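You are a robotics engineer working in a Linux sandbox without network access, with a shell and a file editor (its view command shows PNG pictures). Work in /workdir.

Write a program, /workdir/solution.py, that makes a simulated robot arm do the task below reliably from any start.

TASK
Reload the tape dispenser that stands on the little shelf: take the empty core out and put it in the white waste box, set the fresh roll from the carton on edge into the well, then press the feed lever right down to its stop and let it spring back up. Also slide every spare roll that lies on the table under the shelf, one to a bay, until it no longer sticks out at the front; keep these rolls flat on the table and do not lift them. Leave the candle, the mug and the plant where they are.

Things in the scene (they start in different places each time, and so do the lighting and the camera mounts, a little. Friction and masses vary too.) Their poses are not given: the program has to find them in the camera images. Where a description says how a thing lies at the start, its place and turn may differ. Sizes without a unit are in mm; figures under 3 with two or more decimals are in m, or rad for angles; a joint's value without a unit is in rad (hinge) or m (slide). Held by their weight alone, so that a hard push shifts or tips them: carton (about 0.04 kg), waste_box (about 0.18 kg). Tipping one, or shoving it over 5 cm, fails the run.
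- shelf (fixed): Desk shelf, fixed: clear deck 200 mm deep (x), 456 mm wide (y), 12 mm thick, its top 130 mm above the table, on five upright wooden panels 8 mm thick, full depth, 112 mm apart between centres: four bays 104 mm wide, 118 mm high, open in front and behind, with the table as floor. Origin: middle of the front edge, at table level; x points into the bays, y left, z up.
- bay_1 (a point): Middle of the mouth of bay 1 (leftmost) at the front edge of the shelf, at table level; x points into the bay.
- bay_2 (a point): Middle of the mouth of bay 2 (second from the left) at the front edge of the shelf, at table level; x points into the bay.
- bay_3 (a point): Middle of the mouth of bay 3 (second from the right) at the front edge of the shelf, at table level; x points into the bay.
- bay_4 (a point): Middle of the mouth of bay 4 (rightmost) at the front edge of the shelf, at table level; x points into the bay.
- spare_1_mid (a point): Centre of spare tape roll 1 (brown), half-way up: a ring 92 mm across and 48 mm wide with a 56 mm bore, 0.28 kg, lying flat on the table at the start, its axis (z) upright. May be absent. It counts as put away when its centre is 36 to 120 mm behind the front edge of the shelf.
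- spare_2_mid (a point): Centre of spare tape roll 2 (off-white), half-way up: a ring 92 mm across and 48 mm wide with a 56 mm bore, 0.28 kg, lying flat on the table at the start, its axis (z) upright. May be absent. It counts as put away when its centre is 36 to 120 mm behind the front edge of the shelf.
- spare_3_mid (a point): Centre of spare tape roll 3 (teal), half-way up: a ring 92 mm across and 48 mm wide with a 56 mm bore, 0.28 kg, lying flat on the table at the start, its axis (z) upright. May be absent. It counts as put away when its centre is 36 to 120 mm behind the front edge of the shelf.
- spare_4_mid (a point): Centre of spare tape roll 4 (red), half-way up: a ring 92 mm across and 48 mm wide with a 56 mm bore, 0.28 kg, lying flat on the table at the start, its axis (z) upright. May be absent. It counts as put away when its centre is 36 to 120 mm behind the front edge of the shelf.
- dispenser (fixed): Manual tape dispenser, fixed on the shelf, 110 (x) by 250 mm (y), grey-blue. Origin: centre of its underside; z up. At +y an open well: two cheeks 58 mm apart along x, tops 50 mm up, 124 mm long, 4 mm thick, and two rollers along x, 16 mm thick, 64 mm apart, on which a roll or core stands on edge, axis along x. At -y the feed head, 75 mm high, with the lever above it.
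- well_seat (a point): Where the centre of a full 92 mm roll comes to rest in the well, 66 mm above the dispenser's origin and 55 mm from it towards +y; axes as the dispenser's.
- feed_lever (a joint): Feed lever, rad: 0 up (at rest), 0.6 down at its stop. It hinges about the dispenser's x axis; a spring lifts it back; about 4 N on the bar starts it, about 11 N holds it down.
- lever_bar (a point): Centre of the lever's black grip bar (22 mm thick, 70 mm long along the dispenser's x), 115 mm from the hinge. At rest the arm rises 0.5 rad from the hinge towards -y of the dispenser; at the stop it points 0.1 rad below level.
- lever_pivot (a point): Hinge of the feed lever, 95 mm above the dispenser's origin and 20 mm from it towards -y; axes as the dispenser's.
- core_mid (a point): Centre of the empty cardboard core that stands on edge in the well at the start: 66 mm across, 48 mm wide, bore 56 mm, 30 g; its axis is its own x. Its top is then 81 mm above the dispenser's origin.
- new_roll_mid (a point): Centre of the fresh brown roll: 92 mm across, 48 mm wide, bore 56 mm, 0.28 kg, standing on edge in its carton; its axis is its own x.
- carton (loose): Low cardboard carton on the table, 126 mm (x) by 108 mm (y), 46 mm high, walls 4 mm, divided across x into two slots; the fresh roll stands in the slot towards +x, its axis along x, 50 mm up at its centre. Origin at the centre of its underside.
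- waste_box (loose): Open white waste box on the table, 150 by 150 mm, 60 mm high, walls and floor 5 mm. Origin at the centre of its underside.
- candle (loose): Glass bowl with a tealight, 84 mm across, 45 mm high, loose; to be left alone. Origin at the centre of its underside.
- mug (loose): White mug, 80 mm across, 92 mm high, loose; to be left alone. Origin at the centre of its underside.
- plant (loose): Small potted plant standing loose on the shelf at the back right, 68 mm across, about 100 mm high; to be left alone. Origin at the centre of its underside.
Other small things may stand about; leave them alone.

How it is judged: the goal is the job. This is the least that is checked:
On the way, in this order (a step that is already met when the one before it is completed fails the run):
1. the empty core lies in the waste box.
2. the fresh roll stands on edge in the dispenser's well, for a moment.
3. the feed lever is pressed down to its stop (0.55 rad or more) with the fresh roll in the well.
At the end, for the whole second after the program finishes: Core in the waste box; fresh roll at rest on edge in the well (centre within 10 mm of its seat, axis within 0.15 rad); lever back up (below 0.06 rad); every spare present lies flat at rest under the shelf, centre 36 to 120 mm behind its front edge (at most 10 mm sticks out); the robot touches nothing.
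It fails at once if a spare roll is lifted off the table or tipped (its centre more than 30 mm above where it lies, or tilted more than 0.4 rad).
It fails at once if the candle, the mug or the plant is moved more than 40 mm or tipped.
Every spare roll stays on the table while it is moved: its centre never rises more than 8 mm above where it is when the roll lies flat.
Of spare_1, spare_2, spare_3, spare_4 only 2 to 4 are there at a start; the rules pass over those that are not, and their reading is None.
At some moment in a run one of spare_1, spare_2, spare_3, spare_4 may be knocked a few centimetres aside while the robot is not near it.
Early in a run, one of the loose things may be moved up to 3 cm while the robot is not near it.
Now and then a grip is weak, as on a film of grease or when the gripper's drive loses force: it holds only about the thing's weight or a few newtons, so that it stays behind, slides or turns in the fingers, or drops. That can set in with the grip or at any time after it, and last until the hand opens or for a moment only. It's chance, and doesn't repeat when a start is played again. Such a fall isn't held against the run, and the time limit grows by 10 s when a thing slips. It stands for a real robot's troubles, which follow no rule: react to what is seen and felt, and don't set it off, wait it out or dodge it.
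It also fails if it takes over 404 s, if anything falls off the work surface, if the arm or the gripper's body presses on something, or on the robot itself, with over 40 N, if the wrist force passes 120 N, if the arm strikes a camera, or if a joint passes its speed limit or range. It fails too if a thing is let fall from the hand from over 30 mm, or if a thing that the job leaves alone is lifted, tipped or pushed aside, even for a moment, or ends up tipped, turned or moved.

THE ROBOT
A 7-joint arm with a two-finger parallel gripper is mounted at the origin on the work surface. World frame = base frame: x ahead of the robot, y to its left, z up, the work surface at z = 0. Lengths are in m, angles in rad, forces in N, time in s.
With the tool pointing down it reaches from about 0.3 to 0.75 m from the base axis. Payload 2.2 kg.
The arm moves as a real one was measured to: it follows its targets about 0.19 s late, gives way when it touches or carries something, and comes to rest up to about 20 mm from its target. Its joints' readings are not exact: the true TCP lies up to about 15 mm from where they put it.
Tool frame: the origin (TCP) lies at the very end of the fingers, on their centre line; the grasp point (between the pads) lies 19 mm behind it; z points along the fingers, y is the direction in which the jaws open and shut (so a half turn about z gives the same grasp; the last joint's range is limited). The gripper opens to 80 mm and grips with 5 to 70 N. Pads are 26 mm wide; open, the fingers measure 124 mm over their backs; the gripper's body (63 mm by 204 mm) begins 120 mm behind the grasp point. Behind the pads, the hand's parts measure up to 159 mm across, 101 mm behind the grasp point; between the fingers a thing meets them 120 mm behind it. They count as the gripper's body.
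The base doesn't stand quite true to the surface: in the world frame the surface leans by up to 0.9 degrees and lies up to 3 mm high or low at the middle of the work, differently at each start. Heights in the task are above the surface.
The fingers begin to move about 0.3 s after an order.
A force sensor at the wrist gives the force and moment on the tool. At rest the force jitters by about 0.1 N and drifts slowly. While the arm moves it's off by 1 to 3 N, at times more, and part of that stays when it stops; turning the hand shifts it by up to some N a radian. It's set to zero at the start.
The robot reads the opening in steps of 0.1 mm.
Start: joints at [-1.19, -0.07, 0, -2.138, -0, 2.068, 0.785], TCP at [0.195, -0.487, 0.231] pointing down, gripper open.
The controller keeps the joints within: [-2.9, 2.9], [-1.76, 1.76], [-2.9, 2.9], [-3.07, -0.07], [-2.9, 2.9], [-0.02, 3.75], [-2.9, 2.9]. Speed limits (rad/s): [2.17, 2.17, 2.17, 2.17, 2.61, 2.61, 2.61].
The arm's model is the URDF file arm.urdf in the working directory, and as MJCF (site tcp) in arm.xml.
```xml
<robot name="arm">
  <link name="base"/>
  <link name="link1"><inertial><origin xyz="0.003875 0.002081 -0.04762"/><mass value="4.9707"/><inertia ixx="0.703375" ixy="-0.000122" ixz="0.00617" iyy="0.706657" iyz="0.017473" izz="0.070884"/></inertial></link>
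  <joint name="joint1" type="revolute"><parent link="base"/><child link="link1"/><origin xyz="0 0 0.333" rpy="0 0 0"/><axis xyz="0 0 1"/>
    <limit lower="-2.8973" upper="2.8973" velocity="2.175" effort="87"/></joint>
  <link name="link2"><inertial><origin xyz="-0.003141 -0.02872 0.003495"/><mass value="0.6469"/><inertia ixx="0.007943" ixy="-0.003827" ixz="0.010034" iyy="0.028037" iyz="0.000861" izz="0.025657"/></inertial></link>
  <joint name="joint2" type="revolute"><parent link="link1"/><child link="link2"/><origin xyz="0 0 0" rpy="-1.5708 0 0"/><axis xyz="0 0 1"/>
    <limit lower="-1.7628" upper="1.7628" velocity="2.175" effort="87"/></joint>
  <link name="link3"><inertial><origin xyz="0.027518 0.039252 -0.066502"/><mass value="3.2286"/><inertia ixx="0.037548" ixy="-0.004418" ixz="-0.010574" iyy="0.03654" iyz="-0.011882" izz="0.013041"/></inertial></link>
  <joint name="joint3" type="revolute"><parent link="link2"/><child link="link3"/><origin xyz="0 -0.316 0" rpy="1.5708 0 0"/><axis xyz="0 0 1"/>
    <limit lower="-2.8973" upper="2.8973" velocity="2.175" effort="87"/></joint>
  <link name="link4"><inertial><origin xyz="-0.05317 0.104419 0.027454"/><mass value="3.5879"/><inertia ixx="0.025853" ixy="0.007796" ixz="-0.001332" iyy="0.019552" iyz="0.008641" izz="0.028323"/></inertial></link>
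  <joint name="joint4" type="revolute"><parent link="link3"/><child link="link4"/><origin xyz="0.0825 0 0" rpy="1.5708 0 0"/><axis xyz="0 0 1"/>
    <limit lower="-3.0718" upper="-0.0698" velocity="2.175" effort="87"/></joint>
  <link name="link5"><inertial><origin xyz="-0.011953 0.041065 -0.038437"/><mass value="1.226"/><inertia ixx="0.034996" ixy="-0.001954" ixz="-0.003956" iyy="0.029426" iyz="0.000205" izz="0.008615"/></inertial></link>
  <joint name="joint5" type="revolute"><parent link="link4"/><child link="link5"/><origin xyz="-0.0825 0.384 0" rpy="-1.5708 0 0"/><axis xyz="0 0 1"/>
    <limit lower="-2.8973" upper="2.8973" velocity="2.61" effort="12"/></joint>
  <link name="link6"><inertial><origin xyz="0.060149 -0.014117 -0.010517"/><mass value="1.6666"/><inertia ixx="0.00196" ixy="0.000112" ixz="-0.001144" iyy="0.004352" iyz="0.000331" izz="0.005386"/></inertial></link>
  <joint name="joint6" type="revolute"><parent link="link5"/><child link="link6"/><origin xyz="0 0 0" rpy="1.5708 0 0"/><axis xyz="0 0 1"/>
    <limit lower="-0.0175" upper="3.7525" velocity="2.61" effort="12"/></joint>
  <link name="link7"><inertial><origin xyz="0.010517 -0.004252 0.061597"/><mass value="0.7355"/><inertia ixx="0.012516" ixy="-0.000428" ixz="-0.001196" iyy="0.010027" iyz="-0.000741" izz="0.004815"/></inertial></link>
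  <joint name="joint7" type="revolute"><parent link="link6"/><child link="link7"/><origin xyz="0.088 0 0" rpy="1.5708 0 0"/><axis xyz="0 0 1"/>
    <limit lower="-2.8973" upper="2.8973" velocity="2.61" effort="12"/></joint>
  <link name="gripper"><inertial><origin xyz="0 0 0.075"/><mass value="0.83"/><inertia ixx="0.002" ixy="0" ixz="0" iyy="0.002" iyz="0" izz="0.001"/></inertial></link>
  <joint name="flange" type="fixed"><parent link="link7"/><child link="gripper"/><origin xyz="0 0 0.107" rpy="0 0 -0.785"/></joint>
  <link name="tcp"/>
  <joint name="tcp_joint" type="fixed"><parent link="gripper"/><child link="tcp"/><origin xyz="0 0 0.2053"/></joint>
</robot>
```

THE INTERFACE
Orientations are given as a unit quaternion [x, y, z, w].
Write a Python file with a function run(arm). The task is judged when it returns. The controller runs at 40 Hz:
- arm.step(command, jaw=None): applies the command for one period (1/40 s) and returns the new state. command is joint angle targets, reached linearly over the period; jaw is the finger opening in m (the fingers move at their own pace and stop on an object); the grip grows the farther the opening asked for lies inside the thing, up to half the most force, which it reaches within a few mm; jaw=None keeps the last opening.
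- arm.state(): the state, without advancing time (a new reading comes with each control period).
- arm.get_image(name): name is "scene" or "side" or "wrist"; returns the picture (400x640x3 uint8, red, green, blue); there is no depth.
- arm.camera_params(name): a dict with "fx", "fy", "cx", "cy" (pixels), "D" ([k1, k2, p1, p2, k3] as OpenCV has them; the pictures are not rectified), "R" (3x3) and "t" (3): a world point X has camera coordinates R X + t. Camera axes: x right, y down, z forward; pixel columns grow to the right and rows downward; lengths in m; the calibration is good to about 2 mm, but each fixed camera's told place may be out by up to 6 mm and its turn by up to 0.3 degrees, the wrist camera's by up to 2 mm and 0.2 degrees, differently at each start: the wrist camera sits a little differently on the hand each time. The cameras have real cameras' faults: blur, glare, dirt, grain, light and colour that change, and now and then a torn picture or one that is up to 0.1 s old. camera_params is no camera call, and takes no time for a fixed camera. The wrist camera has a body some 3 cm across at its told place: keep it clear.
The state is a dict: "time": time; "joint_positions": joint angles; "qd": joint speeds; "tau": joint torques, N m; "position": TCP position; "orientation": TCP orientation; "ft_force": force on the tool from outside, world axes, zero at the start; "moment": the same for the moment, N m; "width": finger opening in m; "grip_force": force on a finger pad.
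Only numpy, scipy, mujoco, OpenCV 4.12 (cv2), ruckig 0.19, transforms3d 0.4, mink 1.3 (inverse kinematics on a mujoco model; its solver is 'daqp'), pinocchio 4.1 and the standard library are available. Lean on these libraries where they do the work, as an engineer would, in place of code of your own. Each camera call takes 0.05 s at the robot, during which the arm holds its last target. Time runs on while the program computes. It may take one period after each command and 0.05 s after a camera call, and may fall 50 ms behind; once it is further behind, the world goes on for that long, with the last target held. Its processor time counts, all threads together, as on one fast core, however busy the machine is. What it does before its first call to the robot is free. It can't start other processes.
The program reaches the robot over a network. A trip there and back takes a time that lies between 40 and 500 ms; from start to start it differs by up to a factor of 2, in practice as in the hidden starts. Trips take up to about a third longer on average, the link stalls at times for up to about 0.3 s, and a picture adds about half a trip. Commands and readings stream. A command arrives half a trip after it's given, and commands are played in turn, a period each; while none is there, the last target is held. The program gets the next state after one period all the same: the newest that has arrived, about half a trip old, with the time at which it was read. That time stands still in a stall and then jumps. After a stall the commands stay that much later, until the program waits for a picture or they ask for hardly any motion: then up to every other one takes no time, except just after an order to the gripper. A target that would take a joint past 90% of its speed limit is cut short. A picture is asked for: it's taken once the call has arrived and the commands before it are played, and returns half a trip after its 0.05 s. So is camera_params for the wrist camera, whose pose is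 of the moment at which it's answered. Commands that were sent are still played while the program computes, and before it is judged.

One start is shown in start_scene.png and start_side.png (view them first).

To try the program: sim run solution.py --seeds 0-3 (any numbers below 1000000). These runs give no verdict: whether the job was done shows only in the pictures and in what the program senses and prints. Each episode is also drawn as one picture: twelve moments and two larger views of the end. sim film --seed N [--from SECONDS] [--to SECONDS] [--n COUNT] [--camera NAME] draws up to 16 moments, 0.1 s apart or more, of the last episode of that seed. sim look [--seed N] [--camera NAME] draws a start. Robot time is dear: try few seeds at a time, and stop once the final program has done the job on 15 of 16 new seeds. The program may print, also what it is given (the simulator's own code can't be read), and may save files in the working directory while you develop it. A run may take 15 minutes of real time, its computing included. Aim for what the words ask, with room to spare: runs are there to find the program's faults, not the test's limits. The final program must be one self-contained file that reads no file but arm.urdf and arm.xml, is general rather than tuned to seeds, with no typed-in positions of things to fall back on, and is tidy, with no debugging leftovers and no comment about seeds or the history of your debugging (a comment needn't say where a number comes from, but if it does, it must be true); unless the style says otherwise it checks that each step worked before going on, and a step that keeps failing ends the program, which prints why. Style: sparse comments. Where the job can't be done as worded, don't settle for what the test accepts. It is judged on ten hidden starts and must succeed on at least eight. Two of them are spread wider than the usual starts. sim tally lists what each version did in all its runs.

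```bash
cd /workdir; ls -la; cat arm.xml; sim --help; nproc
```

View /workdir/start_scene.png

View /workdir/start_side.png

```text
total 608
drwxr-xr-x  3 agent agent   4096 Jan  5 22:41 .
drwxr-xr-x 23 root  root    4096 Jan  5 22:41 ..
-rw-r--r--  1 agent agent   3568 Jan  1  1970 arm.urdf
-rw-r--r--  1 agent agent   2540 Jan  1  1970 arm.xml
drwxr-xr-x  2 agent agent   4096 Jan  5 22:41 pics
-rw-r--r--  1 agent agent 272695 Jan  1  1970 start_scene.png
-rw-r--r--  1 agent agent 326018 Jan  1  1970 start_side.png
<mujoco model="arm">
  <compiler angle="radian" eulerseq="XYZ"/>
  <worldbody>
    <body name="link1" pos="0 0 0.333" euler="0 0 0">
      <joint name="joint1" axis="0 0 1" range="-2.8973 2.8973" armature="0.0796"/>
      <inertial pos="0.003875 0.002081 -0.04762" mass="4.9707" fullinertia="0.703375 0.706657 0.070884 -0.000122 0.00617 0.017473"/>
      <body name="link2" pos="0 0 0" euler="-1.5708 0 0">
        <joint name="joint2" axis="0 0 1" range="-1.7628 1.7628" armature="0.0638"/>
        <inertial pos="-0.003141 -0.02872 0.003495" mass="0.6469" fullinertia="0.007943 0.028037 0.025657 -0.003827 0.010034 0.000861"/>
        <body name="link3" pos="0 -0.316 0" euler="1.5708 0 0">
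          <joint name="joint3" axis="0 0 1" range="-2.8973 2.8973" armature="0.0486"/>
          <inertial pos="0.027518 0.039252 -0.066502" mass="3.2286" fullinertia="0.037548 0.03654 0.013041 -0.004418 -0.010574 -0.011882"/>
          <body name="link4" pos="0.0825 0 0" euler="1.5708 0 0">
            <joint name="joint4" axis="0 0 1" range="-3.0718 -0.0698" armature="0.003"/>
            <inertial pos="-0.05317 0.104419 0.027454" mass="3.5879" fullinertia="0.025853 0.019552 0.028323 0.007796 -0.001332 0.008641"/>
            <body name="link5" pos="-0.0825 0.384 0" euler="-1.5708 0 0">
              <joint name="joint5" axis="0 0 1" range="-2.8973 2.8973" armature="0.0366"/>
              <inertial pos="-0.011953 0.041065 -0.038437" mass="1.226" fullinertia="0.034996 0.029426 0.008615 -0.001954 -0.003956 0.000205"/>
              <body name="link6" pos="0 0 0" euler="1.5708 0 0">
                <joint name="joint6" axis="0 0 1" range="-0.0175 3.7525" armature="0.018"/>
                <inertial pos="0.060149 -0.014117 -0.010517" mass="1.6666" fullinertia="0.00196 0.004352 0.005386 0.000112 -0.001144 0.000331"/>
                <body name="link7" pos="0.088 0 0" euler="1.5708 0 0">
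                  <joint name="joint7" axis="0 0 1" range="-2.8973 2.8973" armature="0.0182"/>
                  <inertial pos="0.010517 -0.004252 0.061597" mass="0.7355" fullinertia="0.012516 0.010027 0.004815 -0.000428 -0.001196 -0.000741"/>
                  <body name="gripper" pos="0 0 0.107" euler="0 0 -0.785">
                    <inertial pos="0 0 0.075" mass="0.83" diaginertia="0.002 0.002 0.001"/>
                    <site name="tcp" pos="0 0 0.2053"/>
                  </body>
                </body>
              </body>
            </body>
          </body>
        </body>
      </body>
    </body>
  </worldbody>
</mujoco>usage: sim [-h] {run,look,film,tally} ...

positional arguments:
  {run,look,film,tally}

options:
  -h, --help            show this help message and exit
4
```

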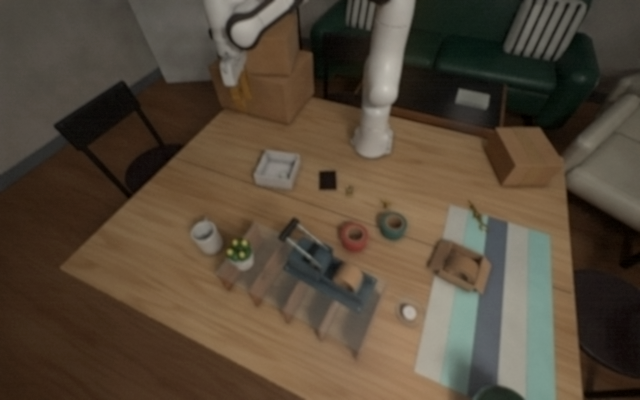

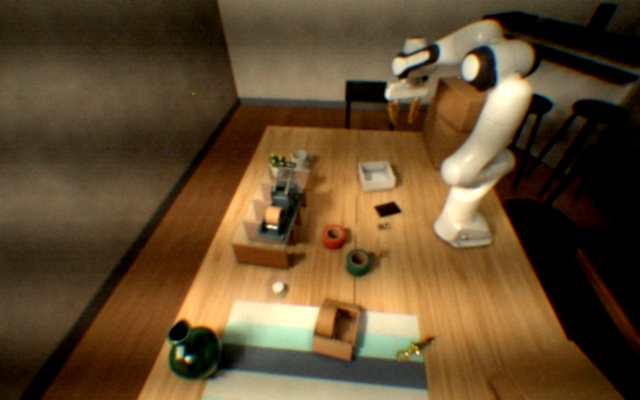

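```bash
cd /workdir; sim run --help; sim look --help; sim film --help; sim tally; for s in 0 1 2 3 4 5; do sim look --seed $s; done; ls pics; python -V; python -c "import matplotlib, PIL"
```

```text
usage: sim run [-h] [--seeds SEEDS] [--film] program

positional arguments:
  program

options:
  -h, --help     show this help message and exit
  --seeds SEEDS
  --film
usage: sim look [-h] [--seed SEED] [--camera CAMERA]

options:
  -h, --help       show this help message and exit
  --seed SEED
  --camera CAMERA
usage: sim film [-h] [--seed SEED] [--from START] [--to STOP] [--n N]
                [--camera CAMERA]

options:
  -h, --help       show this help message and exit
  --seed SEED
  --from START
  --to STOP
  --n N
  --camera CAMERA
no runs yet
picture: /workdir/pics/look_1.png
picture: /workdir/pics/look_2.png
picture: /workdir/pics/look_3.png
picture: /workdir/pics/look_4.png
picture: /workdir/pics/look_5.png
picture: /workdir/pics/look_6.png
look_1.png
look_2.png
look_3.png
look_4.png
look_5.png
look_6.png
Python 3.13.15
Traceback (most recent call last):
  File "<string>", line 1, in <module>
    import matplotlib, PIL
ModuleNotFoundError: No module named 'matplotlib'
```

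```bash
cd /workdir; python -c "
import cv2,numpy as np
I=[cv2.imread(f'pics/look_{i}.png') for i in range(1,7)]
print(I[0].shape)
cv2.imwrite('m.png',np.vstack([np.hstack(I[i:i+2]) for i in (0,2,4)]))"
```

View /workdir/m.png

```text
(400, 640, 3)
```

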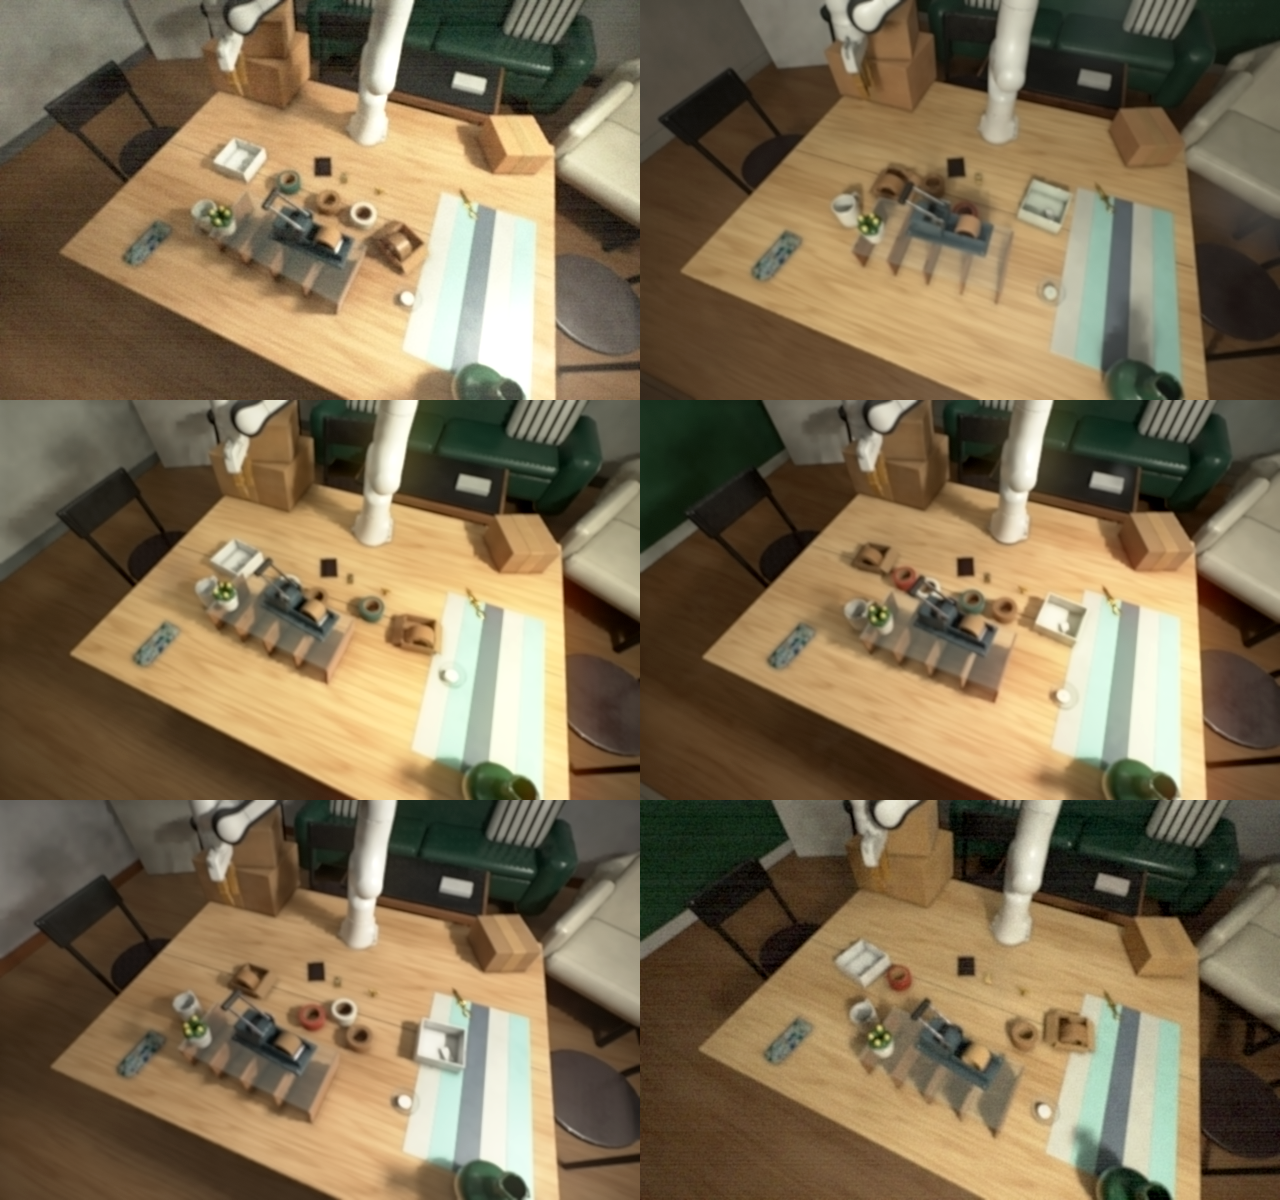

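```bash
cd /workdir; mkdir -p dev data; cat > dev/p0.py <<'E'
import numpy as np, cv2
from scipy.spatial.transform import Rotation as Ro
def run(arm):
    np.set_printoptions(precision=4,suppress=True)
    s=arm.state(); print(s)
    for n in ('scene','side','wrist'):
        p=arm.camera_params(n); print(n,p); R=np.array(p['R']); print('pos',-R.T@p['t'], arm.state()['time'])
        cv2.imwrite(f'/workdir/data/{n}.png',arm.get_image(n)[...,::-1]); print(arm.state()['time'])
    Rt=Ro.from_quat(s['orientation']).as_matrix()
    print(Rt); print('cam in tool',Rt.T@(-R.T@p['t']-s['position'])); print(Rt.T@R.T)
E
sim run dev/p0.py --seeds 0; for s in 6 7 8 9 10 11; do sim look --seed $s --camera side; done; ls pics data
```

```text
seed 0: ran (2.73 s)
  peaks (forces smoothed over 0.04 s; joint_speed as a share of its limit): {'wrist_N': 0.04, 'joint_speed': 0.0}
  printed:
    {'time': 0.0, 'joint_positions': array([-1.19  , -0.0665,  0.    , -2.1385, -0.    ,  2.068 ,  0.785 ]), 'qd': array([-0.0008, -0.0007, -0.0006, -0.0001,  0.0004,  0.0011, -0.    ]), 'tau': array([ -0.1315, -28.2923,  -0.1242,  23.0563,   0.5506,   2.5102,
             0.0364]), 'position': array([ 0.1949, -0.4869,  0.229 ]), 'orientation': array([ 0.8281, -0.5605, -0.0017, -0.0011]), 'ft_force': array([0., 0., 0.]), 'moment': array([-0.0023, -0.0015, -0.0035]), 'grip_force': 0.0, 'width': 0.08052000000000001}
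    scene {'fx': 291.4111111111111, 'fy': 291.23333333333335, 'cx': 320.6222222222222, 'cy': 203.5888888888889, 'D': array([0., 0., 0., 0., 0.]), 'R': array([[-0.3933,  0.9193,  0.0148],
           [ 0.7688,  0.3377, -0.543 ],
           [-0.5042, -0.2022, -0.8396]]), 't': array([ 0.1998, -0.3136,  1.3485])}
    pos [0.9995 0.1949 0.9589] 0.0
    0.2667
    side {'fx': 293.4666666666667, 'fy': 293.4666666666667, 'cx': 327.0333333333333, 'cy': 193.56666666666666, 'D': array([0., 0., 0., 0., 0.]), 'R': array([[-0.9887, -0.149 ,  0.015 ],
           [-0.1097,  0.6526, -0.7497],
           [ 0.102 , -0.7429, -0.6616]]), 't': array([0.5318, 0.1967, 1.1982])}
    pos [0.4252 0.841  0.9322] 0.2667
    0.6583
    wrist {'fx': 386.78, 'fy': 386.3, 'cx': 323.41, 'cy': 203.35, 'D': array([-0.0549,  0.065 ,  0.0004,  0.0004, -0.0209]), 'R': array([[-0.9286, -0.3711,  0.0009],
           [-0.3596,  0.9003,  0.2454],
           [-0.0919,  0.2275, -0.9694]]), 't': array([0.0129, 0.4769, 0.547 ])}
    pos [ 0.2338 -0.549   0.4132] 0.9
    1.3083
    [[ 0.3716 -0.9284 -0.0015]
     [-0.9284 -0.3716  0.0037]
     [-0.004   0.     -1.    ]]
    cam in tool [ 0.0713 -0.013  -0.1845]
    [[-0.0006 -0.9704 -0.2415]
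     [ 1.     -0.0008  0.0008]
     [-0.0009 -0.2415  0.9704]]
1 run
picture: /workdir/pics/look_7.png
picture: /workdir/pics/look_8.png
picture: /workdir/pics/look_9.png
picture: /workdir/pics/look_10.png
picture: /workdir/pics/look_11.png
picture: /workdir/pics/look_12.png
data:
scene.png
side.png
wrist.png

pics:
look_1.png
look_10.png
look_11.png
look_12.png
look_2.png
look_3.png
look_4.png
look_5.png
look_6.png
look_7.png
look_8.png
look_9.png
```

```bash
cd /workdir; python -c "
import cv2,numpy as np
I=[cv2.imread(f'pics/look_{i}.png') for i in range(7,13)]
cv2.imwrite('m.png',np.vstack([np.hstack(I[i:i+2]) for i in (0,2,4)]))"
```

View /workdir/m.png

View /workdir/data/wrist.png

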